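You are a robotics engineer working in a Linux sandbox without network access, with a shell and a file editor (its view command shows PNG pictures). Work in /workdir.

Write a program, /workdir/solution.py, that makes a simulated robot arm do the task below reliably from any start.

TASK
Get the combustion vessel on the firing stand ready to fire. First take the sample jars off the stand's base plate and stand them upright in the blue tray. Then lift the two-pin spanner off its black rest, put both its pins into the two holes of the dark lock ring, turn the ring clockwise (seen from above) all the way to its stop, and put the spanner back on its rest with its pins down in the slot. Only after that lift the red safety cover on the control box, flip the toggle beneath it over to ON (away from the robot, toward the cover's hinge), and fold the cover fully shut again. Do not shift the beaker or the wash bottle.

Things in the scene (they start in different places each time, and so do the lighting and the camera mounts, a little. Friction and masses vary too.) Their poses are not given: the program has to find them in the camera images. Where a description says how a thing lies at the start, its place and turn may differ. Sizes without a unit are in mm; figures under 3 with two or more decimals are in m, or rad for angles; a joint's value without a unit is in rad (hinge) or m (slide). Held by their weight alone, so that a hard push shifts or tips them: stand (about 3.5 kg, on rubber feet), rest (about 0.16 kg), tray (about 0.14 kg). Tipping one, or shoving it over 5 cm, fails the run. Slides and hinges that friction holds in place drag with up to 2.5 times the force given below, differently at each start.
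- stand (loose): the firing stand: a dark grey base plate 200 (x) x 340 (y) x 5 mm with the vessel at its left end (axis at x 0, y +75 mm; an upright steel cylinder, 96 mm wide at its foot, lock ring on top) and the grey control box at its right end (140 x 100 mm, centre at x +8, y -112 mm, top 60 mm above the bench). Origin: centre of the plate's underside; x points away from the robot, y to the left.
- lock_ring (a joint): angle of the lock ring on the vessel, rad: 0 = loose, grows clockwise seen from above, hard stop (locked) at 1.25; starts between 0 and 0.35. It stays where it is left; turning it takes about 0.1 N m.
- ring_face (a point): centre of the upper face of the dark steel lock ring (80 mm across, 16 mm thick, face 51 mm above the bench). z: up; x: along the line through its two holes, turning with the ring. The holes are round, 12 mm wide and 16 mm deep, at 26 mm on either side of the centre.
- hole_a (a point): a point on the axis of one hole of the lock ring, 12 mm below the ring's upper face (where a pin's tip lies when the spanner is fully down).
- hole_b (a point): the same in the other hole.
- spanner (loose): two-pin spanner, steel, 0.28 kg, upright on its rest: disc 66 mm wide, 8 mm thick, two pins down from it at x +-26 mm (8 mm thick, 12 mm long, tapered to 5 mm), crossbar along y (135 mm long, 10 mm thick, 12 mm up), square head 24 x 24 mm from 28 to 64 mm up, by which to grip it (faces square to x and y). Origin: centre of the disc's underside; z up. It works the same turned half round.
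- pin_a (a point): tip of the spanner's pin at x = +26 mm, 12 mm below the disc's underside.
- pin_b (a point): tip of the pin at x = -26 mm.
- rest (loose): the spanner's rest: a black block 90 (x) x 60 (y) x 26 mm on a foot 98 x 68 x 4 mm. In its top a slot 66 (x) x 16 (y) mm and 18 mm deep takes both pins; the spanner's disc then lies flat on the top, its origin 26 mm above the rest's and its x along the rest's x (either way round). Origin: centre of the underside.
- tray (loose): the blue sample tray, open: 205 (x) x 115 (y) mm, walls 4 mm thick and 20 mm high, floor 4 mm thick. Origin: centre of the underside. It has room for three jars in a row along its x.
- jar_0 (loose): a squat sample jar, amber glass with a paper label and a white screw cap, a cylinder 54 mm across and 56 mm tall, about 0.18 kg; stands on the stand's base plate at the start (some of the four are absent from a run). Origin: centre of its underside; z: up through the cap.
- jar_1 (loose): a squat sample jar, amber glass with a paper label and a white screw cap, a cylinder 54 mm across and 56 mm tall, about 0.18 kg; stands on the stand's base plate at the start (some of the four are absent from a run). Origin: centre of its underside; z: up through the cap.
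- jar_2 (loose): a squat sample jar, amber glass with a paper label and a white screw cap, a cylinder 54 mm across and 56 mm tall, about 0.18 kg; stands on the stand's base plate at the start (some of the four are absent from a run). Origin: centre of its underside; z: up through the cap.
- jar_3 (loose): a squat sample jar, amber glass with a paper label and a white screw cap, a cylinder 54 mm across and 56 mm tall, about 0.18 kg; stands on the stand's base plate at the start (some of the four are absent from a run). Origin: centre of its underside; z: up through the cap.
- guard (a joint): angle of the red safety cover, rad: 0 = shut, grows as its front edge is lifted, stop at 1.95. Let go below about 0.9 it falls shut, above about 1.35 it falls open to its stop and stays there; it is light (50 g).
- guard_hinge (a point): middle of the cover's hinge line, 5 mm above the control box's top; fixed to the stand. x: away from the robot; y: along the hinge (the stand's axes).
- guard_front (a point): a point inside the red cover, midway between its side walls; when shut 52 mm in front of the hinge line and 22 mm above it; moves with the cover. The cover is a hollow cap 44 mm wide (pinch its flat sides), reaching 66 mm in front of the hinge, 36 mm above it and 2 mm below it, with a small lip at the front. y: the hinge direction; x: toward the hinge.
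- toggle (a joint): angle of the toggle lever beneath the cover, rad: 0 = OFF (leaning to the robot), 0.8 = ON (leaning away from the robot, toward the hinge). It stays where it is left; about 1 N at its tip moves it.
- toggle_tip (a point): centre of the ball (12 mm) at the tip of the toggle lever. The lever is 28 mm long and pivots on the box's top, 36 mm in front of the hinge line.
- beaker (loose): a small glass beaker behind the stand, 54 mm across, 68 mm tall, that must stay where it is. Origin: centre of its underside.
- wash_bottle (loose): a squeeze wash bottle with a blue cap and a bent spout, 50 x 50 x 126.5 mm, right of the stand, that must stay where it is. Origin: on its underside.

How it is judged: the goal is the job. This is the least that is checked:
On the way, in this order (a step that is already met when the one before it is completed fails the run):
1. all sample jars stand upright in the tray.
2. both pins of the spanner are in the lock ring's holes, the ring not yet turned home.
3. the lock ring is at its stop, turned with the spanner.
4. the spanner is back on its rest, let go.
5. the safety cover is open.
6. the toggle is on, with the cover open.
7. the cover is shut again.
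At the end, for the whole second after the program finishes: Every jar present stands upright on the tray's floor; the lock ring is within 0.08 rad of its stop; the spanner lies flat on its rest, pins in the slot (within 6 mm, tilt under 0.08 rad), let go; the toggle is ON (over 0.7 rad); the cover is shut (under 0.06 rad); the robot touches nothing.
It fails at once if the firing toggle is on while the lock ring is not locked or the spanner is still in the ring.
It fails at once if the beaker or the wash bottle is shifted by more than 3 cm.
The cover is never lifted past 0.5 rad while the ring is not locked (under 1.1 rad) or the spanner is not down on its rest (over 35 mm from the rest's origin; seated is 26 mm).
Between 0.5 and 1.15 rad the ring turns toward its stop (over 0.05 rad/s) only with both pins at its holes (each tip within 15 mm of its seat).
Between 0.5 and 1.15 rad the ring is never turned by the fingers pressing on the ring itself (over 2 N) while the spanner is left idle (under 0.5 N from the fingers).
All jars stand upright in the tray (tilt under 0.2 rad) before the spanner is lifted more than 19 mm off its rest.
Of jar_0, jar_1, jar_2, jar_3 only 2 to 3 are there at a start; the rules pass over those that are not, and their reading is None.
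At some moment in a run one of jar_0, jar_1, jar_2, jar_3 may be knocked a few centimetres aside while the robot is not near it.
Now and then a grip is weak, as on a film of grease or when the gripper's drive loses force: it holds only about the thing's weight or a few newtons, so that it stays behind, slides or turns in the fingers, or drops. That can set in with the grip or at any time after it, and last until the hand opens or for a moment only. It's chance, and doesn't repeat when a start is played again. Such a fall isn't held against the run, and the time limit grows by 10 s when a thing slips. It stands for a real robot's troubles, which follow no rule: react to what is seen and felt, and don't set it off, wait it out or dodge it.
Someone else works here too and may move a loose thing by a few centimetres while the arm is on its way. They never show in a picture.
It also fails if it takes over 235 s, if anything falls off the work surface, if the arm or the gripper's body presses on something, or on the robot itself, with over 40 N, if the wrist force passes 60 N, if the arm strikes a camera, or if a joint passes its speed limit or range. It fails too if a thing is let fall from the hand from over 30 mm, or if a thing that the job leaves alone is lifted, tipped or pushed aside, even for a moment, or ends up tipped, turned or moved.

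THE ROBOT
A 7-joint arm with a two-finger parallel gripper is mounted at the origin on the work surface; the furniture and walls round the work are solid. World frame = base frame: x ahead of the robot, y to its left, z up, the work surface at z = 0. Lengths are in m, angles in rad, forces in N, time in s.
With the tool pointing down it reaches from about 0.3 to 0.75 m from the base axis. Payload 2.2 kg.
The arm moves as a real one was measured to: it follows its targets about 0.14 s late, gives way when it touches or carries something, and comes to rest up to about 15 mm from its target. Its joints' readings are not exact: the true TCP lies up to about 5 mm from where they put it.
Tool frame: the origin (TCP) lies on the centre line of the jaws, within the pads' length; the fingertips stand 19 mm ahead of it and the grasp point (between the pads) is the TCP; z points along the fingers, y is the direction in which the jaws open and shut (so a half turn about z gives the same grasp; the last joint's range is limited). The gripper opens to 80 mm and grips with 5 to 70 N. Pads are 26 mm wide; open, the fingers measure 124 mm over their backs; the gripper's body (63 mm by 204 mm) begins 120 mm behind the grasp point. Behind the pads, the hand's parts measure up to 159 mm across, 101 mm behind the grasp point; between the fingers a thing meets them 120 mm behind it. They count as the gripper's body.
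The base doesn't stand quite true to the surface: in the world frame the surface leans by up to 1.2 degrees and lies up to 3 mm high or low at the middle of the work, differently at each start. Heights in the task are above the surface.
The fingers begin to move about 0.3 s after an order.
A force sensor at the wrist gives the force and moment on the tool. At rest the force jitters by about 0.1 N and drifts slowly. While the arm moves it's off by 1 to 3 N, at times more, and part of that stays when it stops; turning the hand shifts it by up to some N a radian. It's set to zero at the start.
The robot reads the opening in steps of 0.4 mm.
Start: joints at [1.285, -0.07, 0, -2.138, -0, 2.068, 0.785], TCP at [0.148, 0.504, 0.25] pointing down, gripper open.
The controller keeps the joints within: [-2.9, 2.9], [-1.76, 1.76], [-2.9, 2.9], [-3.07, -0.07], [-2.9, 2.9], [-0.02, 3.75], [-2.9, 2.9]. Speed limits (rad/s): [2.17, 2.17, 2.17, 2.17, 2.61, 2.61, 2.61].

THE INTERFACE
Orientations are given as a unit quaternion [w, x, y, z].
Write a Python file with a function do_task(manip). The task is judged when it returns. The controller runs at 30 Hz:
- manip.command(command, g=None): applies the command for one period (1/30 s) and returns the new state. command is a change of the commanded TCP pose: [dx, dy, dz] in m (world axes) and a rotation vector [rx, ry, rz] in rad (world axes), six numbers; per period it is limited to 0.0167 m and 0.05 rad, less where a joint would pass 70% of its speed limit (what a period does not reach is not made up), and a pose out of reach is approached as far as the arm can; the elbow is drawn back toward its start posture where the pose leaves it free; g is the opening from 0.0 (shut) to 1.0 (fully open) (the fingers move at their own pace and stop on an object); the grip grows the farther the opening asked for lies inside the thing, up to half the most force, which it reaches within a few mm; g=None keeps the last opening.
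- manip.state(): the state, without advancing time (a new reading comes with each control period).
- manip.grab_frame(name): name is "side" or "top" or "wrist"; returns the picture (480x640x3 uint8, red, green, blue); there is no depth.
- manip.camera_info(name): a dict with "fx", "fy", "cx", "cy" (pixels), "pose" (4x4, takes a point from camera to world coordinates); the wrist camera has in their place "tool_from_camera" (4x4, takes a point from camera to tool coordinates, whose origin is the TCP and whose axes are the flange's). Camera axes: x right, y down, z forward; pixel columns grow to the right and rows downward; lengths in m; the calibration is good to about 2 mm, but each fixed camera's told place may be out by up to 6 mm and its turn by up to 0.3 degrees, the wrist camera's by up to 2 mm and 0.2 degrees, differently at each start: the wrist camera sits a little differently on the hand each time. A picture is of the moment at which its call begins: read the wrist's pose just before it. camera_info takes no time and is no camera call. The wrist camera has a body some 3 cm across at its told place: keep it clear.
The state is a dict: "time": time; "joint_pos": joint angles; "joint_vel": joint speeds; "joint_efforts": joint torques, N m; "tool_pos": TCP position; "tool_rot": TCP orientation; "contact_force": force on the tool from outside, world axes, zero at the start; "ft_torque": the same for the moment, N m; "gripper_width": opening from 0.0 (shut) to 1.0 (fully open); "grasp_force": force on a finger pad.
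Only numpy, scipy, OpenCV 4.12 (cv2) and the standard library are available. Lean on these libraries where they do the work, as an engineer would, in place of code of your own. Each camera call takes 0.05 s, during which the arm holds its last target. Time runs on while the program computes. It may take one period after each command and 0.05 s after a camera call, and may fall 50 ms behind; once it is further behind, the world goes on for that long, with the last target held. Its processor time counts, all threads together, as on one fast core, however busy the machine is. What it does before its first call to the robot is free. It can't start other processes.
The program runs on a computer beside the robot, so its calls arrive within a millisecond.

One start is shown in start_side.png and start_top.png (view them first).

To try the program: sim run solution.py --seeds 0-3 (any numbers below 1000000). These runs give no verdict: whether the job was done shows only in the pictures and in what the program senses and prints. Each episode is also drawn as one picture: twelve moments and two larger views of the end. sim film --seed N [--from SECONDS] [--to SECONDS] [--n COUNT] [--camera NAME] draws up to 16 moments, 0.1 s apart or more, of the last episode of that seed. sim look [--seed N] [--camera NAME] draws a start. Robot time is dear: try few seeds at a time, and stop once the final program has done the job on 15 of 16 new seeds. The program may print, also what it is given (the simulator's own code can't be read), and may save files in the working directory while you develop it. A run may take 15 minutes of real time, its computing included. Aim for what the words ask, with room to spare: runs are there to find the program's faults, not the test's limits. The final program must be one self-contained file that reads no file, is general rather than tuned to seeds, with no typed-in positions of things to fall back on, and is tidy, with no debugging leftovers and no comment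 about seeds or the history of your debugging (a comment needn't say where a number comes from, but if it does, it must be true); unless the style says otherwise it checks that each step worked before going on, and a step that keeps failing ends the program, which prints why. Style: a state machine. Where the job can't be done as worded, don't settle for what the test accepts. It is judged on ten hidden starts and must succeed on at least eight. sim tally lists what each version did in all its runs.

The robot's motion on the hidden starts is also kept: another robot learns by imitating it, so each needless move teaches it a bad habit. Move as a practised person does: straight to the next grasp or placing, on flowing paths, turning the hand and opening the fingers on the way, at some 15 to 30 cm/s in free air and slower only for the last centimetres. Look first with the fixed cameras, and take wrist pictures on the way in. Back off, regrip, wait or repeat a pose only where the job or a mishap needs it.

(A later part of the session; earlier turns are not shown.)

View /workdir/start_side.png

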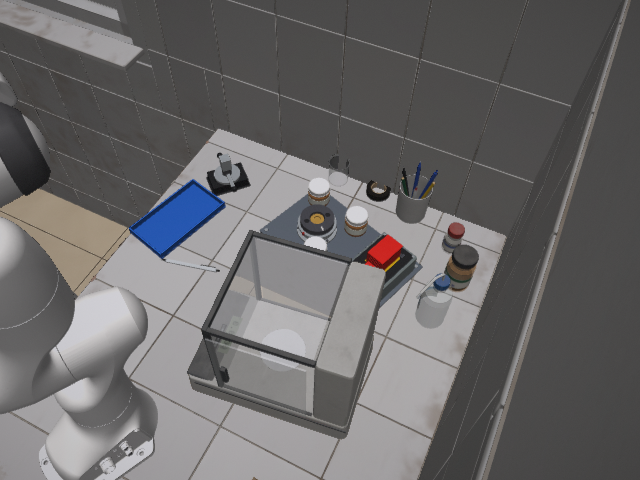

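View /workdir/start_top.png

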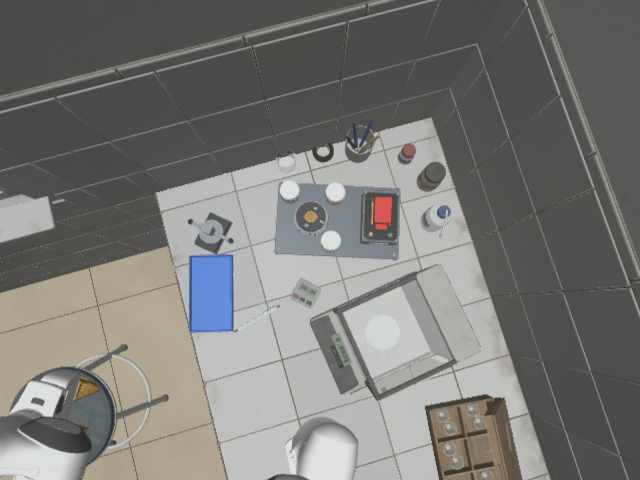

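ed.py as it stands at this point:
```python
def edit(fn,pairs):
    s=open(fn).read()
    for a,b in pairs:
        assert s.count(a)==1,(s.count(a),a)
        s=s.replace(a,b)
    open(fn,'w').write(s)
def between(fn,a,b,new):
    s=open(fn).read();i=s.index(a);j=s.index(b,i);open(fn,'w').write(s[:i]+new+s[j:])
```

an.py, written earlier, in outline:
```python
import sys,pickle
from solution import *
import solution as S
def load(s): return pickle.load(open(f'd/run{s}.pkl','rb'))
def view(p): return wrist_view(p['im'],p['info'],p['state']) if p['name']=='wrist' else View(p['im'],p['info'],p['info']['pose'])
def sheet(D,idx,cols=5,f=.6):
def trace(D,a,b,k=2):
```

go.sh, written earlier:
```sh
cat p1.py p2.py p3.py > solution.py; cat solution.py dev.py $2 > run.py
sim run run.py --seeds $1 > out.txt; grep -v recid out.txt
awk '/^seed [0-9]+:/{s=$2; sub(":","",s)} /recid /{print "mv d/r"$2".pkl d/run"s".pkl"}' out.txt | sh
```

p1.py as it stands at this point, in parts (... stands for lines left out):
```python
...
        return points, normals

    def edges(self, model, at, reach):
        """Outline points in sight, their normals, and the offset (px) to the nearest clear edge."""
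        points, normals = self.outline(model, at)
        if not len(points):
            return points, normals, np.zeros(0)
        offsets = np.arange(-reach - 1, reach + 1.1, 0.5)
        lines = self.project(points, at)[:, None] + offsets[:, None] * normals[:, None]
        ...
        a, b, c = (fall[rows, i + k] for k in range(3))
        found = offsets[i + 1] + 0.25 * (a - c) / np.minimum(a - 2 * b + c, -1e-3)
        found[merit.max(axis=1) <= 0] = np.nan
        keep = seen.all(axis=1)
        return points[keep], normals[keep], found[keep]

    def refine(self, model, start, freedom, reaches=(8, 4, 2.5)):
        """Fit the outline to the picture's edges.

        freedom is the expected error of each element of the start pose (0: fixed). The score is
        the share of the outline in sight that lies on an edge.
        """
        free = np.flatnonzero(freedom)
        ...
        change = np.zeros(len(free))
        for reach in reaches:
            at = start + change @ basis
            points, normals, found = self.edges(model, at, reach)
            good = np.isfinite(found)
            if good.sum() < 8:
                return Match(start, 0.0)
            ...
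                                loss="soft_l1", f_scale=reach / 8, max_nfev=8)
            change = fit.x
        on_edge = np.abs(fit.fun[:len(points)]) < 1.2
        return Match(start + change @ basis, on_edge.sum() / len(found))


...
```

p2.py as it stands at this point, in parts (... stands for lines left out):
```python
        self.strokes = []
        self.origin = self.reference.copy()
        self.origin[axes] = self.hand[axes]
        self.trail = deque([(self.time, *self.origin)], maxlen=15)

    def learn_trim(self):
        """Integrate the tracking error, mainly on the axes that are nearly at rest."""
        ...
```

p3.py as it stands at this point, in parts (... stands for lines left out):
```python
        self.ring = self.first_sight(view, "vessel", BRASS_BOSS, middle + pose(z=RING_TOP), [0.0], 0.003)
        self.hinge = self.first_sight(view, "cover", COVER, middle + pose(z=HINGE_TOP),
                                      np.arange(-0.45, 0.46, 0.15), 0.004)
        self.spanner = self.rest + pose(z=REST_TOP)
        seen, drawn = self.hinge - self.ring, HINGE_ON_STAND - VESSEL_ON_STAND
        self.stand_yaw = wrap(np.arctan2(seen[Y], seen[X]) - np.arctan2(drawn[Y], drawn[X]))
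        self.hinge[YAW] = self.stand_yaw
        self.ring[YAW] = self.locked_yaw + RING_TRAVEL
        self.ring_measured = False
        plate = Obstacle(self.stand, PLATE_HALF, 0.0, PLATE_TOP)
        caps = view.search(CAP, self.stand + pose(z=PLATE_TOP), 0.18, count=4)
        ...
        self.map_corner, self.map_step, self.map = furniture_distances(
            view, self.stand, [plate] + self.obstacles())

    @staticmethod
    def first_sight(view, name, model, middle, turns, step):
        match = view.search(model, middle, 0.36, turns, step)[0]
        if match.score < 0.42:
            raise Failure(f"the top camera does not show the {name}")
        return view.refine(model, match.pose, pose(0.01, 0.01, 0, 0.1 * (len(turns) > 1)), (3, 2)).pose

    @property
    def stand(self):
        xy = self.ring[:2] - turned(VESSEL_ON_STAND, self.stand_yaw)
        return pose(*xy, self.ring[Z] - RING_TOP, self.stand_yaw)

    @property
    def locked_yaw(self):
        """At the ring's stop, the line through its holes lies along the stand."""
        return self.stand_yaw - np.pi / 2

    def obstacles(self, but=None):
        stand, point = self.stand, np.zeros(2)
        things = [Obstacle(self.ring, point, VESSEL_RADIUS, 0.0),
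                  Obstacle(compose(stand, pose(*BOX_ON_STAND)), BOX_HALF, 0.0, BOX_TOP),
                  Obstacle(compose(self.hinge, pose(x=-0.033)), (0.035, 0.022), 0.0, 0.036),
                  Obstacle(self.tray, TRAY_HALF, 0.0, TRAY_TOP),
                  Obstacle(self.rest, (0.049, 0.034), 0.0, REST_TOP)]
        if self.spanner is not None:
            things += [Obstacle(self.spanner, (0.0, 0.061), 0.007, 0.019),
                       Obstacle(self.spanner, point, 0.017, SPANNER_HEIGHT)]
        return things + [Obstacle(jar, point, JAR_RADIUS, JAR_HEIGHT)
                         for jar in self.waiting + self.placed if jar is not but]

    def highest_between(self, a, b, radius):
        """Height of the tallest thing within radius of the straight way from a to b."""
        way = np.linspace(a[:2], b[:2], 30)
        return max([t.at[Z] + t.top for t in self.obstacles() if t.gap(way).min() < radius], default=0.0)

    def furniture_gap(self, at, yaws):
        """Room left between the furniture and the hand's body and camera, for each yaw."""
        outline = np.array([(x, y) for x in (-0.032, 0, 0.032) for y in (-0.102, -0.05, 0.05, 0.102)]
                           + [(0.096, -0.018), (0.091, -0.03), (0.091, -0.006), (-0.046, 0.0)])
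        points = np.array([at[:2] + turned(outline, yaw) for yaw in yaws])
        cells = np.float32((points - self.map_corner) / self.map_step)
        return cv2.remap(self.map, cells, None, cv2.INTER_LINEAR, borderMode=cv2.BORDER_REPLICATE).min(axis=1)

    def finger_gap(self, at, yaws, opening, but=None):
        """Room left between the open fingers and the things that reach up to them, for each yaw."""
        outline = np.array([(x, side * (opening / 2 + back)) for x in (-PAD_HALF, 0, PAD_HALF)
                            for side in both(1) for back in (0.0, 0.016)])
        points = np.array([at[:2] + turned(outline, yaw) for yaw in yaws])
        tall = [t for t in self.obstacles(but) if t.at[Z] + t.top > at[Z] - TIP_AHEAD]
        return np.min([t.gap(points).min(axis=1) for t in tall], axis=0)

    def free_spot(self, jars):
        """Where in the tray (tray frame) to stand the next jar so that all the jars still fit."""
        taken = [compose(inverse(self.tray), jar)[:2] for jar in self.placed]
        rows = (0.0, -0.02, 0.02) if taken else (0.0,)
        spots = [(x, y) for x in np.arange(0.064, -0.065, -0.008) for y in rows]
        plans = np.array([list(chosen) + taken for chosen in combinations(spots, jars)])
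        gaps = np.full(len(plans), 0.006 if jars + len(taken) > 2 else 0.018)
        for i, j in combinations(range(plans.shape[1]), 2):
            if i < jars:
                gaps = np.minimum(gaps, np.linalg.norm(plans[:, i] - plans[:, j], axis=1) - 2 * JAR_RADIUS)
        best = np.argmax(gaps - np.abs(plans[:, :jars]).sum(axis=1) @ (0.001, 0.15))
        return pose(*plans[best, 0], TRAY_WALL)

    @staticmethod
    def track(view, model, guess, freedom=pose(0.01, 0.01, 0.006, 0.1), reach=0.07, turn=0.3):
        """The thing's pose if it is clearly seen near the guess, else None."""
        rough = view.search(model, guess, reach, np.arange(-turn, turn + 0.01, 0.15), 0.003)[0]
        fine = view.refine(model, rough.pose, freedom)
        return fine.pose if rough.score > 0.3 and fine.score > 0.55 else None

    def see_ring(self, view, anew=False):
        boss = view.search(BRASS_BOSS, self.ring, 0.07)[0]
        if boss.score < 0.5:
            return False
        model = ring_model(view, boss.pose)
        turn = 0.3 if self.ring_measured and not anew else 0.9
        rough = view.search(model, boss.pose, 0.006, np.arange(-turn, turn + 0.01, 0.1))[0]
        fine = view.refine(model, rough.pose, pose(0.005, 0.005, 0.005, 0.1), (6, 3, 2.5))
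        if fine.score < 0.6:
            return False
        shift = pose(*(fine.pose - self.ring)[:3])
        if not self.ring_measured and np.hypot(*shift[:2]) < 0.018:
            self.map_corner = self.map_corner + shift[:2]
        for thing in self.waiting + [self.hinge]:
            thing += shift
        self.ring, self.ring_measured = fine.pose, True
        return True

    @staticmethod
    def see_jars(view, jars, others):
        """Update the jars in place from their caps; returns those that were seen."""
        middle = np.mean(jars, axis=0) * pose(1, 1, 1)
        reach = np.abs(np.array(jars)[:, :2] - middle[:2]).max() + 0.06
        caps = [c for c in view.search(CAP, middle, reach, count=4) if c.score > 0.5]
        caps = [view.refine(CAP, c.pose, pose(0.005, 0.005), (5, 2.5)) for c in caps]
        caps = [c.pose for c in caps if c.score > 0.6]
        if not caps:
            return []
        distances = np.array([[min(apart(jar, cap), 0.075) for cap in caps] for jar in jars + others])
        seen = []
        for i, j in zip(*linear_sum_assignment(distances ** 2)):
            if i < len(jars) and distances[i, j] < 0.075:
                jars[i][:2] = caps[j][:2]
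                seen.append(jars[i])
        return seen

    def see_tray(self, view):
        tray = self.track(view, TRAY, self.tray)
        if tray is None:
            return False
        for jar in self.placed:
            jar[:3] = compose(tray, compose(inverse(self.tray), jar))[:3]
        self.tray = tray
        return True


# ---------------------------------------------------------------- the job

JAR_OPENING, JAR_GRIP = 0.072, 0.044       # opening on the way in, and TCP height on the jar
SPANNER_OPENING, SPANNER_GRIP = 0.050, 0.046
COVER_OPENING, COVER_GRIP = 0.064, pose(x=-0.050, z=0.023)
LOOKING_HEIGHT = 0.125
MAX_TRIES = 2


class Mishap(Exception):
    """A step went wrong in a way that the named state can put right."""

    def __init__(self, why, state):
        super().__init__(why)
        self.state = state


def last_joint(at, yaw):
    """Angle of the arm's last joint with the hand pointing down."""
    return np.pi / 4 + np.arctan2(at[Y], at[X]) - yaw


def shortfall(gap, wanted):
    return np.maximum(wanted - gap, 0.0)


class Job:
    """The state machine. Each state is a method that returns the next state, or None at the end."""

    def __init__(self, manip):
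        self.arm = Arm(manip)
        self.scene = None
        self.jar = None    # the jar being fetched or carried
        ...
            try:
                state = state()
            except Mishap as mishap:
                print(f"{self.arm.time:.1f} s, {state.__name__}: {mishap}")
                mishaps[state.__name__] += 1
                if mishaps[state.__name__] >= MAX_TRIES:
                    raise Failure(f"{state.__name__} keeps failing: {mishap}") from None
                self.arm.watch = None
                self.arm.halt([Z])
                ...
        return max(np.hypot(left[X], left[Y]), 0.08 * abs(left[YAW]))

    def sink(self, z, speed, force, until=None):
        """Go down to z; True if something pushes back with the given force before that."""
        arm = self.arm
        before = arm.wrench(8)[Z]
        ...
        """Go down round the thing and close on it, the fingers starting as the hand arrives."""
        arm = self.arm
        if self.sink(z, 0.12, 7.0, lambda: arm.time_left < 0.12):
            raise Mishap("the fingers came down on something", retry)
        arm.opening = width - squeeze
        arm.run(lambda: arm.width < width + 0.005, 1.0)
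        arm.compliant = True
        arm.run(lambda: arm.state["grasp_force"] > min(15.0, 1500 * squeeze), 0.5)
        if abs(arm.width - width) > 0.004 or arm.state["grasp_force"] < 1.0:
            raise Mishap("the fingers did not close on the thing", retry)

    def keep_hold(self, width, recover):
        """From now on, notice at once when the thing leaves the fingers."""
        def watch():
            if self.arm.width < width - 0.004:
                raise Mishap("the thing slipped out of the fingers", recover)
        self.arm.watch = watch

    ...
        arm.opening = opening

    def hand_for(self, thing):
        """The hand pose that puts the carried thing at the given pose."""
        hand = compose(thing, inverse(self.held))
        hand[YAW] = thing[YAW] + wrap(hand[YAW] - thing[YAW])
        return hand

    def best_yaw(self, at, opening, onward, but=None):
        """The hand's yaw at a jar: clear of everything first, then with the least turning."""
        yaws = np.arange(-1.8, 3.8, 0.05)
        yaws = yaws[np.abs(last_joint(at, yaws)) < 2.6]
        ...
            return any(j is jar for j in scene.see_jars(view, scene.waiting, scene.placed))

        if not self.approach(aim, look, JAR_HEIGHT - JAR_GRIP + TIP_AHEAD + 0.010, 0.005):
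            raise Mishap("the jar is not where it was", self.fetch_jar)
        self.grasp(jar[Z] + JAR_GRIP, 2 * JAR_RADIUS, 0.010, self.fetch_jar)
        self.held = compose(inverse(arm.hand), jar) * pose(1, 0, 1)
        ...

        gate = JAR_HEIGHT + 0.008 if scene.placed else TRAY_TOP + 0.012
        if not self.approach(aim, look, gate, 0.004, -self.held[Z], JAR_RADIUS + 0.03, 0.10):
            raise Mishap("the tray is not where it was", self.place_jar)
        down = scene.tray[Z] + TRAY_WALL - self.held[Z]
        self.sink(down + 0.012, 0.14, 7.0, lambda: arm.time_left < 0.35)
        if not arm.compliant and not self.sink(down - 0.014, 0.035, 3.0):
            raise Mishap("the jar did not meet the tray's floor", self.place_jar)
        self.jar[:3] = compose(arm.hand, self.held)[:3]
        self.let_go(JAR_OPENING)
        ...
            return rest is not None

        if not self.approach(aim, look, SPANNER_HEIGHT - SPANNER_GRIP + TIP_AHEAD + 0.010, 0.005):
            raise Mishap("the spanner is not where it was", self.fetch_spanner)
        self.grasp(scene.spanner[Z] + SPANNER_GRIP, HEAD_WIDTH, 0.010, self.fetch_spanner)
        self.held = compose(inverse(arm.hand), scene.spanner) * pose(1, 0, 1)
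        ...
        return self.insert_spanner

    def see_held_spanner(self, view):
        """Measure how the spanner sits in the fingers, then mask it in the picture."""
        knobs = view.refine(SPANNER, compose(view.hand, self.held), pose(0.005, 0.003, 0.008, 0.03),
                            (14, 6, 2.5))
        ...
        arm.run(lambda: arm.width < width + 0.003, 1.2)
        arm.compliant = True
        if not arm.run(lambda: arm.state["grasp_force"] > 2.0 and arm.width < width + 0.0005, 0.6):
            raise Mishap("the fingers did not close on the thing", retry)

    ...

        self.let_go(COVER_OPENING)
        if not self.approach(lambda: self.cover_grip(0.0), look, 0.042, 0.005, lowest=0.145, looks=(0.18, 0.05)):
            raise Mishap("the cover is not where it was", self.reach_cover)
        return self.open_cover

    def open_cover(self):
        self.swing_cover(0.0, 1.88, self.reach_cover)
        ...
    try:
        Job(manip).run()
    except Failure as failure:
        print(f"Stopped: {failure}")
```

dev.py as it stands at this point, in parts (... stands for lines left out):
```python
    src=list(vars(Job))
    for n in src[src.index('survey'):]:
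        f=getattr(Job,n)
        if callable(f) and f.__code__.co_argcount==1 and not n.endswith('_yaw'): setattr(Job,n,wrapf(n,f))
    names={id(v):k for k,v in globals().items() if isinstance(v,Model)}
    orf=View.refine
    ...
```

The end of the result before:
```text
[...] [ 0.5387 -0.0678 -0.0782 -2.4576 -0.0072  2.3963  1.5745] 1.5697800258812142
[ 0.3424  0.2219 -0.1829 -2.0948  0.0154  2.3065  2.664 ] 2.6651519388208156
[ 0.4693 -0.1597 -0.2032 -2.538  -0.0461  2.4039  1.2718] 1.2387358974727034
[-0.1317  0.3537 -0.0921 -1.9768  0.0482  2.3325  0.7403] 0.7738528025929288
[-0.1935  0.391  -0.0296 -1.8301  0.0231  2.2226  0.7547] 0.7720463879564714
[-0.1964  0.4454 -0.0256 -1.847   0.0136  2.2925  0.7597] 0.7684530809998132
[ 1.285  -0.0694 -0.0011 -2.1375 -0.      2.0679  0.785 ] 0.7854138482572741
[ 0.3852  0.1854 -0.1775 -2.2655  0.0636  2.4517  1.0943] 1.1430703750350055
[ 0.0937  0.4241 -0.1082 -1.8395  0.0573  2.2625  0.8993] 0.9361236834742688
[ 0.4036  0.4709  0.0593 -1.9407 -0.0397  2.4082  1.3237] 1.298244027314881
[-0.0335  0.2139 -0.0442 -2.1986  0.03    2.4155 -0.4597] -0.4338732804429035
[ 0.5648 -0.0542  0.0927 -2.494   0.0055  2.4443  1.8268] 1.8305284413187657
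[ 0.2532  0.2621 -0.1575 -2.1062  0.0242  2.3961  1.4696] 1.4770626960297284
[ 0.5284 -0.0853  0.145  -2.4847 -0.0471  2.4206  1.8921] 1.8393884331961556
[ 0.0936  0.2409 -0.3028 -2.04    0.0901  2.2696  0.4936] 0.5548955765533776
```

```bash
cd /workdir; python3 - <<'E'
from ed import *
edit('p1.py',[('''        """Outline points in sight, their normals, and the offset (px) to the nearest clear edge."""''','''        """Outline points, their normals, whether in sight, and the offset (px) to a clear edge."""'''),
('return points, normals, np.zeros(0)','return points, normals, np.zeros(0, bool), np.zeros(0)'),
('''        keep = seen.all(axis=1)
        return points[keep], normals[keep], found[keep]''','''        return points, normals, seen.all(axis=1), found'''),
('''            points, normals, found = self.edges(model, at, reach)
            good = np.isfinite(found)''','''            points, normals, seen, found = self.edges(model, at, reach)
            good = seen & np.isfinite(found)'''),
('< 1.2\n','< 1.6\n'),('on_edge.sum() / len(found))','on_edge.sum() / max(seen.sum(), 0.3 * len(seen)))'),
('the share of the outline in sight that lies on an edge.','the share of the outline in sight that lies on an edge, marked down if little is in sight.'),
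])
edit('p2.py',[('''        self.trail = deque([(self.time, *self.origin)], maxlen=15)
''','''        self.reference = self.origin.copy()
        self.trail = deque([(self.time, *self.origin)], maxlen=15)
''')])
between('p3.py','    @staticmethod\n    def track(','    @staticmethod\n    def see_jars','''    @staticmethod
    def track(view, model, guess, enough=0.6, height_error=0.006):
        """The thing's pose, at the guess or else within some cm of it; None if not clearly seen."""
        freedom = pose(0.01, 0.01, height_error, 0.1)
        best = view.refine(model, guess, freedom)
        if best.score < 0.88:
            rough = view.search(model, guess, 0.07, np.arange(-0.3, 0.31, 0.15), 0.003)[0]
            moved = view.refine(model, rough.pose, freedom)
            if moved.score > best.score + 0.05:
                best = moved
        return best.pose if best.score > enough else None

    def see_ring(self, view):
        """Measure the ring; the rest of the stand and the jars on it move along with it."""
        boss = view.search(BRASS_BOSS, self.ring, 0.07)[0]
        if boss.score < 0.5:
            return False
        model = ring_model(view, boss.pose)
        turn = 0.3 if self.ring_measured else 0.9
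        rough = view.search(model, boss.pose, 0.006, np.arange(-turn, turn + 0.01, 0.1))[0]
        ring, score = view.refine(model, rough.pose, pose(0.005, 0.005, 0.005, 0.1), (6, 3, 2.5))
        if score < 0.7:
            return False
        before = self.stand
        if self.ring_measured:
            self.stand_yaw += ring[YAW] - self.ring[YAW]
        elif apart(ring, self.ring) < 0.018:
            self.map_corner = self.map_corner + (ring - self.ring)[:2]
        self.ring, self.ring_measured = ring, True
        shift = compose(self.stand, inverse(before))
        self.hinge = compose(shift, self.hinge)
        for jar in self.waiting:
            jar[:3] = compose(shift, jar)[:3]
        return True

    def see_cover(self, view):
        hinge = self.track(view, COVER, self.hinge)
        if hinge is not None:
            self.hinge = hinge
        return hinge is not None

    def cover_angle(self, view, expected):
        """How far the cover is open, or None if it is not clearly seen."""
        best = Match(None, 0.0)
        for angle in (expected, COVER_STOP - expected, 0.4, 0.8, 1.2, 1.6):
            fit = view.refine(COVER, self.hinge + pose(pitch=angle), pose(0.001, 0.001, 0.001, pitch=0.2))
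            best = max(best, fit, key=lambda match: match.score)
            if best.score > 0.75:
                break
        return best.pose[PITCH] if best.score > 0.45 else None

    def see_rest(self, view, loaded):
        if loaded:
            rest = self.track(view, LOADED_REST, self.rest)
        else:
            rest = self.track(view, REST, self.rest, enough=0.78, height_error=0.001)
        if rest is None:
            return False
        self.rest = rest
        if loaded:
            self.spanner = self.seat
        return True

''')
edit('p3.py',[('''    @property
    def locked_yaw''','''    @property
    def seat(self):
        """Pose of the spanner when it lies on its rest."""
        return self.rest + pose(z=REST_TOP)

    @property
    def locked_yaw'''),('        self.spanner = self.rest + pose(z=REST_TOP)\n        seen,','        self.spanner = self.seat\n        seen,'),
('''        seen, drawn = self.hinge - self.ring, HINGE_ON_STAND - VESSEL_ON_STAND
        self.stand_yaw = wrap(np.arctan2(seen[Y], seen[X]) - np.arctan2(drawn[Y], drawn[X]))
        self.hinge[YAW] = self.stand_yaw
''','''        self.stand_yaw = self.hinge[YAW] = self.sighted_stand_yaw()
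'''),
('''    @property
    def stand(self):''','''    def sighted_stand_yaw(self):
        seen, drawn = self.hinge - self.ring, HINGE_ON_STAND - VESSEL_ON_STAND
        return wrap(np.arctan2(seen[Y], seen[X]) - np.arctan2(drawn[Y], drawn[X]))

    @property
    def stand(self):'''),
('''        self.tray = tray
        return True
''','''        self.tray = tray
        return True

    def in_tray(self, jar, slack=0.004):
        local = compose(inverse(self.tray), jar)
        room = TRAY_HALF - TRAY_WALL - JAR_RADIUS + slack
        return (np.abs(local[:2]) < room).all() and abs(local[Z] - TRAY_WALL) < 0.009

    def stray_jar(self, view, near, reach):
        """An upright jar that is none of the known ones, on the bench or on top of something."""
        known = self.waiting + self.placed + [self.spanner]
        for level in (PLATE_TOP, RING_TOP + 0.004):
            for cap in view.search(CAP, pose(*near[:2], self.stand[Z] + level), reach, count=5):
                jar, score = view.refine(CAP, cap.pose, pose(0.005, 0.005, 0.004))
                if (cap.score > 0.55 and score > 0.75 and abs(jar[Z] - cap.pose[Z]) < 0.015
                        and min(apart(jar, thing) for thing in known) > 0.04):
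                    return jar
        return None

    def stray_spanner(self, view, near):
        """The spanner, standing or leaning anywhere near a place."""
        best = Match(None, 0.0)
        for level in np.arange(0.0, 0.061, 0.015):
            guess = pose(*near[:2], self.stand[Z] + level, near[YAW])
            rough = view.search(Model(darkness, KNOBS), guess, 0.13, np.arange(-1.55, 1.6, 0.08))[0]
            fine = view.refine(SPANNER, rough.pose, pose(0.01, 0.01, 0.02, 0.1, 0, 0.2), (8, 5, 3, 2.5))
            best = max(best, fine, key=lambda match: match.score)
        return with_head_tilt(view, best.pose, 30) if best.score > 0.6 else None


def with_head_tilt(view, spanner, reach):
    """Turn a spanner, fitted by its knobs, about its crossbar until its head fits too."""
    axis = view.refine(HEAD_EDGE, compose(spanner, pose(z=KNOB_Z)), pose(pitch=0.1), (reach, 3)).pose
    return compose(axis, pose(z=-KNOB_Z))
''')])
s=open('p3.py').read();s=s[:s.index('# ---------------------------------------------------------------- the job')];open('p3.py','w').write(s)
E
cat > p4.py <<'E'
# ---------------------------------------------------------------- the job

# Opening of the fingers on the way in, and place of the TCP on the thing.
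JAR_OPENING, JAR_GRIP = 0.072, pose(z=0.044)
SPANNER_OPENING, SPANNER_GRIP = 0.050, pose(z=0.046)
COVER_OPENING, COVER_GRIP = 0.064, pose(x=-0.050, z=0.023)
TOGGLE_OFF_GRIP, TOGGLE_ON_GRIP = pose(x=-0.050, z=0.032), pose(x=-0.028, z=0.032)
LOOKING_HEIGHT = 0.125
FIRM_GRIP = 27.0   # a sound full grip presses with 35 N
PIN_PLAY = 0.10    # turn of the spanner before its pins bear on the ring, rad
STOP_TORQUE = 0.55
MAX_TRIES = 6
Hold = namedtuple("Hold", "width place resume")


class Mishap(Exception):
    """A step went wrong in a way that the given state (default: the same one) can put right."""

    def __init__(self, why, state=None):
        super().__init__(why)
        self.state = state


def last_joint(at, yaw):
    """Angle of the arm's last joint with the hand pointing down."""
    return np.pi / 4 + np.arctan2(at[Y], at[X]) - yaw


def shortfall(value, wanted):
    return np.maximum(wanted - value, 0.0)


class Job:
    """The state machine. Each state is a method that returns the next state, or None at the end."""

    def __init__(self, manip):
        self.arm = Arm(manip)
        self.scene = None
        self.jar = None    # the jar being fetched or carried
        self.held = None   # pose of the carried thing in the hand frame
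        self.hold = None   # where the carried thing last had support
        self.spanner_astray = False
        self.ring_turned = False
        self.toggle_on = False

    def run(self):
        state, mishaps = self.survey, Counter()
        while state:
            try:
                state = state()
            except Mishap as mishap:
                print(f"{self.arm.time:.1f} s, {state.__name__}: {mishap}")
                mishaps[state] += 1
                if mishaps[state] >= MAX_TRIES:
                    raise Failure(f"{state.__name__} keeps failing: {mishap}") from None
                self.arm.watch = None
                self.arm.halt([Z])
                state = mishap.state or state

    def next_errand(self):
        if self.scene.waiting:
            return self.fetch_jar
        if not self.ring_turned or self.spanner_astray:
            return self.fetch_spanner
        return self.check_all if self.toggle_on else self.reach_cover

    # -- moves shared by the states

    def way_left(self):
        left = self.arm.goal - self.arm.reference
        return max(np.hypot(left[X], left[Y]), 0.08 * abs(left[YAW]))

    def set_off(self, aim, lowest, hang=TIP_AHEAD, radius=0.06):
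        """Start to rise and, once clear, to cross over to above the aim.

        hang and radius say how far the hand and its load reach below and round the TCP.
        """
        arm = self.arm
        clear = self.scene.highest_between(arm.hand, aim, radius) + hang
        height = max(lowest, clear + 0.02)
        arm.move_z(height, at_least=stroke_time(aim - arm.goal) if arm.goal[Z] > height else 0.0)
        lifted = min(arm.hand[Z] + 0.006, height - 0.015)
        arm.run(lambda: arm.reference[Z] > clear - 0.02 and arm.hand[Z] > lifted, 1.0)
        arm.compliant = False
        arm.move(aim, LEVEL_AXES)

    def approach(self, aim, look, gate, tolerance, looks=(0.06,), lowest=LOOKING_HEIGHT, **reach):
        """Sweep over to the pose aim() and start down, correcting by look(view) on the way in.

        Pictures are taken at the distances in looks and on arrival. Returns True once the hand
        is lined up and sinking to gate m above the aim, False if no picture showed the thing.
        """
        arm = self.arm
        self.set_off(aim(), max(lowest, aim()[Z] + gate), **reach)
        seen = False
        for distance in looks:
            arm.run(lambda: self.way_left() < distance)
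            seen = look(arm.wrist_view()) or seen
            arm.move(aim(), LEVEL_AXES, at_least=min(arm.time_left, 0.6))
            arm.tick()
        arm.run(lambda: self.way_left() < 0.03)
        arm.move_z(aim()[Z] + gate)
        for _ in range(3):
            arm.run(lambda: self.way_left() < 0.006)
            if not (look(arm.wrist_view()) or seen):
                return False
            correction = apart(aim(), arm.goal)
            arm.move(aim() + pose(z=gate))
            arm.tick()
            if correction < 0.01:
                break
        arm.run(lambda: self.way_left() < 2 * tolerance and arm.reference[Z] - arm.goal[Z] < 6 * tolerance
                and np.hypot(*arm.error[:2]) < tolerance and np.abs(arm.error[3:]).max() < 10 * tolerance, 2.0)
        return True

    def overview(self, place, hang=TIP_AHEAD):
        """Rise to where the wrist camera has a clear view of a place and take a picture."""
        arm = self.arm
        yaw = np.clip(arm.hand[YAW], -0.6, 0.9)
        self.set_off(pose(*place[:2] - turned(np.array([0.04, 0.0]), yaw), 0, yaw), 0.21, hang)
        arm.run(grace=0.3)
        return arm.wrist_view()

    def sink(self, z, speed, force, until=None):
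        """Go down to z; True if something pushes back with the given force before that."""
        arm = self.arm
        before = arm.wrench(8)[Z]
        arm.move_z(z, speed=speed)
        arm.run(lambda: arm.wrench()[Z] - before > force or (until and until()), 0.3)
        touched = arm.wrench()[Z] - before > force
        if touched:
            arm.compliant = True
            arm.halt([Z])
        return touched

    def come_down(self, z):
        """Lower the open fingers round a thing; returns just in time to order them shut."""
        if self.sink(z, 0.12, 7.0, lambda: self.arm.time_left < 0.12):
            raise Mishap("the fingers came down on something")

    def close_on(self, width, squeeze, force, retry=None):
        """Close the fingers to squeeze m inside a thing and wait for the force on the pads."""
        arm = self.arm
        arm.opening = width - squeeze
        arm.run(lambda: arm.width < width + 0.004, 1.2)
        arm.compliant = True
        arm.run(lambda: arm.state["grasp_force"] > force and arm.width < width + 0.0005, 0.6)
        if abs(arm.width - width) > 0.005 or arm.state["grasp_force"] < 1.0:
            raise Mishap("the fingers did not close on the thing", retry)

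    def grip(self, width, retry=None):
        self.close_on(width, 0.010, 15.0, retry)

    def pinch(self, width, retry=None):
        """Hold so lightly that the thing can pivot between the pads."""
        self.close_on(width, 0.00055, 2.0, retry)

    def keep_hold(self, width, resume, find):
        """Watch the grip: renew it if it weakens before the thing is away, find the thing if lost."""
        arm = self.arm
        supported = arm.compliant
        self.hold = Hold(width, arm.hand.copy(), resume)
        forces = deque([np.inf], maxlen=2)

        def watch():
            nonlocal supported
            supported = supported and apart(arm.hand, self.hold.place) < 0.005
            forces.append(arm.state["grasp_force"])
            if arm.width < width - 0.0055:
                raise Mishap("the thing slipped out of the fingers", find)
            if supported and max(forces) < FIRM_GRIP:
                raise Mishap("the grip is weak", self.regrip)

        arm.watch = watch

    def let_go(self, opening):
        """Order the fingers open and wait until they are off the thing."""
        arm = self.arm
        arm.watch, arm.opening = None, opening
        free = min(arm.width + 0.004, opening - 0.002)
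        arm.run(lambda: arm.width > free, 1.2)

    def hand_for(self, thing):
        """The hand pose that puts the carried thing at the given pose."""
        hand = compose(thing, inverse(self.held))
        hand[YAW] = thing[YAW] + wrap(hand[YAW] - thing[YAW])
        return hand

    # -- first look

    def survey(self):
        self.scene = Scene(self.arm.top_view())
        return self.next_errand()

    def regrip(self):
        """Set the thing back on its support and take a fresh hold."""
        arm, hold = self.arm, self.hold
        arm.move(hold.place, [X, Y])
        self.sink(hold.place[Z], 0.08, 7.0, lambda: arm.time_left < 0.2)
        self.let_go(hold.width + 0.012)
        self.grip(hold.width, self.find_jar if hold.width > HEAD_WIDTH else self.find_spanner)
        self.held[Z] += hold.place[Z] - arm.hand[Z]
        return hold.resume

    # -- jars

    def jar_yaw(self, at, but=None):
        """The hand's yaw at a jar: clear of everything first, then with the least turning."""
        yaws = np.arange(-1.8, 3.8, 0.05)
        yaws = yaws[np.abs(last_joint(at, yaws)) < 2.6]
        cost = (800 * shortfall(self.scene.finger_gap(at, yaws, JAR_OPENING, but), 0.010)
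                + 500 * shortfall(self.scene.furniture_gap(at, yaws), 0.014)
                + 0.5 * np.abs(yaws - self.arm.goal[YAW]) + 0.6 * np.abs(yaws - self.scene.tray[YAW]))
        return yaws[cost.argmin()]

    def fetch_jar(self):
        arm, scene = self.arm, self.scene
        jar = self.jar = min(scene.waiting, key=lambda j: apart(j, scene.tray))

        def aim():
            return jar + JAR_GRIP + pose(yaw=self.jar_yaw(jar + JAR_GRIP, jar))

        def look(view):
            scene.see_ring(view)
            return any(j is jar for j in scene.see_jars(view, scene.waiting, scene.placed))

        self.let_go(JAR_OPENING)
        if not self.approach(aim, look, JAR_HEIGHT - JAR_GRIP[Z] + TIP_AHEAD + 0.010, 0.005):
            scene.waiting = [j for j in scene.waiting if j is not jar]
            raise Mishap("the jar is not where it was", self.find_jar)
        self.come_down(aim()[Z])
        self.grip(2 * JAR_RADIUS)
        self.held = compose(inverse(arm.hand), jar) * pose(1, 0, 1)
        scene.waiting = [j for j in scene.waiting if j is not jar]
        return self.place_jar

    def place_jar(self):
        arm, scene = self.arm, self.scene

        def aim():
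            spot = compose(scene.tray, scene.free_spot(len(scene.waiting) + 1))
            spot[YAW] = self.jar_yaw(spot - self.held)
            return self.hand_for(spot)

        def look(view):
            view.hide([JAR_BODY], compose(view.hand, self.held), 6)
            seen = scene.see_tray(view)
            if scene.placed:
                scene.see_jars(view, scene.placed, scene.waiting)
            return seen

        self.keep_hold(2 * JAR_RADIUS, self.place_jar, self.find_jar)
        gate = JAR_HEIGHT + 0.008 if scene.placed else TRAY_TOP + 0.012
        if not self.approach(aim, look, gate, 0.004, lowest=0.10, hang=-self.held[Z], radius=0.057):
            look(self.overview(scene.tray, -self.held[Z]))
            raise Mishap("the tray is not where it was")
        floor = scene.tray[Z] + TRAY_WALL - self.held[Z]
        if not (self.sink(floor + 0.012, 0.14, 7.0, lambda: arm.time_left < 0.35)
                or self.sink(floor - 0.014, 0.035, 3.0) or arm.state["grasp_force"] < FIRM_GRIP):
            raise Mishap("the jar did not meet the tray's floor")
        self.let_go(JAR_OPENING)
        expected = compose(arm.hand, self.held) * pose(1, 1) + pose(z=scene.tray[Z] + TRAY_WALL)
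        jar, score = arm.wrist_view().refine(CAP, expected, pose(0.005, 0.005, 0.003), (12, 6, 3))
        if score < 0.5 or not scene.in_tray(jar):
            raise Mishap("the jar does not stand in the tray", self.find_jar)
        scene.placed.append(pose(*jar[:2], expected[Z]))
        return self.next_errand()

    def find_jar(self):
        arm, scene = self.arm, self.scene
        place = arm.hand.copy()
        self.let_go(JAR_OPENING)
        view = self.overview(place)
        scene.see_tray(view)
        if scene.placed:
            scene.see_jars(view, scene.placed, scene.waiting)
        jar = scene.stray_jar(view, place, 0.17)
        if jar is None:
            jar = scene.stray_jar(arm.top_view(), place, 0.35)
        if jar is None:
            raise Mishap("the lost jar is not to be seen standing anywhere")
        (scene.placed if scene.in_tray(jar) else scene.waiting).append(jar)
        return self.next_errand()

    # -- spanner and ring

    def spanner_lean(self):
        """Lean of the hand on the spanner's head. Leaning forward spares the last joint's range
        at the end of the turn; leaning back keeps the camera off a wall behind the rest."""
        scene, leans = self.scene, np.arange(-0.2, 0.21, 0.01)
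        joint = last_joint(scene.ring, scene.locked_yaw - PIN_PLAY - 0.05) - 1.5 * leans
        gap = scene.furniture_gap(scene.spanner, [scene.spanner[YAW]])[0] - 0.17 * leans
        return leans[np.argmin(np.abs(leans) + 40 * shortfall(-joint, -2.78) + 500 * shortfall(gap, 0.010))]

    def fetch_spanner(self):
        arm, scene = self.arm, self.scene
        lean = pose(pitch=self.spanner_lean())

        def aim():
            return compose(scene.spanner, SPANNER_GRIP + lean)

        def look(view):
            arm.opening = SPANNER_OPENING
            return self.spanner_astray or scene.see_rest(view, loaded=True)

        if arm.opening < SPANNER_OPENING:
            self.let_go(SPANNER_OPENING)
        if not self.approach(aim, look, SPANNER_HEIGHT - SPANNER_GRIP[Z] + TIP_AHEAD + 0.010, 0.005):
            raise Mishap("the spanner is not where it was", self.find_spanner)
        self.come_down(aim()[Z])
        self.grip(HEAD_WIDTH, self.find_spanner)
        self.held = compose(inverse(arm.hand), scene.spanner) * pose(1, 0, 1, pitch=1)
        scene.spanner = None
        return self.return_spanner if self.ring_turned else self.insert_spanner

    def see_held_spanner(self, view):
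        """Measure how the spanner sits in the fingers, then mask it in the picture."""
        spanner, score = view.refine(SPANNER, compose(view.hand, self.held),
                                     pose(0.005, 0.003, 0.008, 0.03), (14, 6, 2.5))
        if score > 0.5:
            self.held = compose(inverse(view.hand), with_head_tilt(view, spanner, 12))
        view.hide(SPANNER_STEEL + KNOBS, compose(view.hand, self.held))

    def seat_spanner(self, name, seat, see, looks):
        """Carry the spanner to the pose seat() and lower its pins until its disc lies there."""
        arm = self.arm

        def look(view):
            self.see_held_spanner(view)
            return see(view)

        hang = PIN_LENGTH - self.held[Z]
        if not self.approach(lambda: self.hand_for(seat()), look, PIN_LENGTH + 0.008, 0.0015, looks,
                             hang=hang, radius=0.085):
            look(self.overview(seat(), hang))
            raise Mishap(f"the {name} is not where it was")
        down = self.hand_for(seat())[Z]
        touched = self.sink(down - 0.012, 0.045, 4.5)
        if not touched and arm.state["grasp_force"] < FIRM_GRIP:
            self.hold = self.hold._replace(place=arm.hand + pose(z=down - arm.hand[Z]))
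            raise Mishap("the spanner slides in the fingers", self.regrip)
        if not touched or arm.hand[Z] > down + 0.006:
            look(self.overview(seat(), hang))
            raise Mishap(f"the pins did not go into the {name}")

    def insert_spanner(self):
        scene = self.scene
        self.keep_hold(HEAD_WIDTH, self.insert_spanner, self.find_spanner)
        self.seat_spanner("ring", lambda: scene.ring, scene.see_ring, (0.09, 0.04))
        return self.turn_ring

    def turn_ring(self):
        arm, scene = self.arm, self.scene
        self.keep_hold(HEAD_WIDTH, self.turn_ring, self.find_spanner)
        start, axis = arm.goal, compose(arm.hand, self.held)[:2]

        def path(angle):
            return pose(*axis + turned(start[:2] - axis, -angle), yaw=-angle)

        def to_stop():
            return wrap(compose(arm.hand, self.held)[YAW] - scene.locked_yaw) + PIN_PLAY

        before = arm.wrench(4)[5]
        brisk = max(to_stop() - 0.10, 0.0)
        duration = max(1.7 * brisk, 0.1)
        scene.ring_measured = False
        arm.follow(lambda u: path(u * brisk), duration)
        arm.follow(lambda u: path(brisk + u * 0.26), 1.5, delay=0.7 * duration)
        stopped = arm.run(lambda: arm.wrench()[5] - before > STOP_TORQUE, 0.3)
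        scene.ring[YAW] = scene.locked_yaw + max(to_stop(), 0.0)
        arm.halt([YAW])
        arm.move(arm.goal + pose(yaw=0.04), [YAW])
        if not stopped or to_stop() > 0.12:
            raise Mishap("the ring's stop was not felt where it should be", self.insert_spanner)
        self.ring_turned = True
        return self.return_spanner

    def return_spanner(self):
        arm, scene = self.arm, self.scene
        self.keep_hold(HEAD_WIDTH, self.return_spanner, self.find_spanner)
        self.seat_spanner("rest", lambda: scene.seat, lambda view: scene.see_rest(view, loaded=False), ())
        self.let_go(COVER_OPENING)
        scene.spanner, self.spanner_astray = scene.seat, False
        spanner, score = arm.wrist_view().refine(SPANNER, scene.seat, pose(0.005, 0.005, 0.005, 0.05))
        if score < 0.5 or not self.on_rest(spanner):
            raise Mishap("the spanner does not lie on its rest", self.find_spanner)
        return self.next_errand()

    def on_rest(self, spanner):
        seat = self.scene.seat
        return apart(spanner, seat) < 0.005 and abs(spanner[Z] - seat[Z]) < 0.006

    def find_spanner(self):
        arm, scene = self.arm, self.scene
        place = arm.hand.copy()
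        self.let_go(SPANNER_OPENING)
        scene.spanner = None
        view = self.overview(place)
        scene.spanner = scene.stray_spanner(view, view.hand * pose(yaw=1) + pose(*place[:2]))
        if scene.spanner is None:
            raise Mishap("the lost spanner is not to be seen")
        view.hide(SPANNER_STEEL + KNOBS, scene.spanner)
        scene.see_rest(view, loaded=False)
        self.spanner_astray = not self.on_rest(scene.spanner)
        return self.next_errand()

    # -- cover and toggle

    def reach_cover(self):
        scene = self.scene

        def look(view):
            scene.see_ring(view)
            return scene.see_cover(view)

        self.let_go(COVER_OPENING)
        if not self.approach(lambda: self.cover_grip(0.0), look, 0.042, 0.005, (0.18, 0.05), lowest=0.145):
            look(self.overview(scene.hinge))
            raise Mishap("the cover is not where it was")
        if not scene.ring_measured:
            look(self.overview(scene.ring))
            raise Mishap("the ring was not seen on the way")
        scene.stand_yaw = scene.sighted_stand_yaw()
        if wrap(scene.ring[YAW] - scene.locked_yaw) > 0.05:
            self.ring_turned = False
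            raise Mishap("the ring is short of its stop", self.fetch_spanner)
        return self.open_cover

    def cover_grip(self, angle):
        grip = compose(self.scene.hinge + pose(pitch=angle), COVER_GRIP)
        return pose(*grip[:3], self.scene.hinge[YAW])

    def swing_cover(self, end):
        """Pinch the cover, which the open fingers straddle, and carry it round its hinge."""
        arm, start = self.arm, self.scene.cover
        self.let_go(COVER_OPENING)
        arm.run(lambda: arm.width > COVER_WIDTH + 0.006, 1.0)
        arm.compliant = False
        arm.move(self.cover_grip(start), speed=0.18)
        arm.run(lambda: arm.time_left < 0.15)
        self.pinch(COVER_WIDTH)
        arm.compliant = False
        arm.follow(lambda u: self.cover_grip(start + u * (end - start)), 1.6)
        arm.run(grace=0.1)
        arm.compliant = True
        self.let_go(COVER_OPENING)
        arm.compliant = False

    def open_cover(self):
        self.swing_cover(COVER_STOP - 0.07)
        return self.flip_toggle

    def flip_toggle(self):
        arm, scene = self.arm, self.scene
        arm.move(compose(scene.hinge, TOGGLE_OFF_GRIP), speed=0.18)
        arm.run(lambda: self.way_left() < 0.01)
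        scene.cover = scene.cover_angle(arm.wrist_view(), COVER_STOP)
        if scene.cover is None or scene.cover < 1.7:
            raise Failure("cover not open")
        self.pinch(0.012)
        before = arm.wrench(4)[:2]
        forward = turned(np.array([1.0, 0.0]), scene.hinge[YAW])
        arm.compliant = False
        arm.move(compose(scene.hinge, TOGGLE_ON_GRIP + pose(x=0.012)), speed=0.06)
        arm.run(lambda: (before - arm.wrench()[:2]) @ forward > 6.0, 0.3)
        arm.halt([X, Y])
        arm.wrist_view()
        self.let_go(COVER_OPENING)
        arm.run(lambda: arm.width > 0.040, 1.0)
        arm.wrist_view()
        self.toggle_on = True
        return self.close_cover

    def close_cover(self):
        arm, scene = self.arm, self.scene
        self.swing_cover(0.0)
        arm.move_z(arm.goal[Z] + 0.07)
        arm.run()
        print(scene.cover_angle(arm.wrist_view(), 0.0))
        return self.check_all

    def check_all(self):
        self.arm.top_view()
        return None


def do_task(manip):
    try:
        Job(manip).run()
    except Failure as failure:
        print(f"Stopped: {failure}")
E
sed -i 's/^FLIP = /LEVEL_AXES = [X, Y, YAW, PITCH, ROLL]\nFLIP = /' p1.py
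sed -i 's/^        self.ring_measured = False$/        self.ring_measured = False\n        self.cover = 0.0/' p3.py
sed -i 's/p3.py >/p3.py p4.py >/' go.sh
sed -i "s/not n.endswith('_yaw')/not n.endswith(('_yaw','_lean'))/" dev.py
sh go.sh 4; python3 an.py 4 | tail -42; python3 -c "
from an import *
D=load(4);t=[e[0] for e in D['ev'] if e[1]=='open_cover'][0];trace(D,t,100,3);n=len(D['pics']);sheet(D,range(n-9,n),3,1);print(max(l['joint_pos'][6] for l in D['log']))"
```

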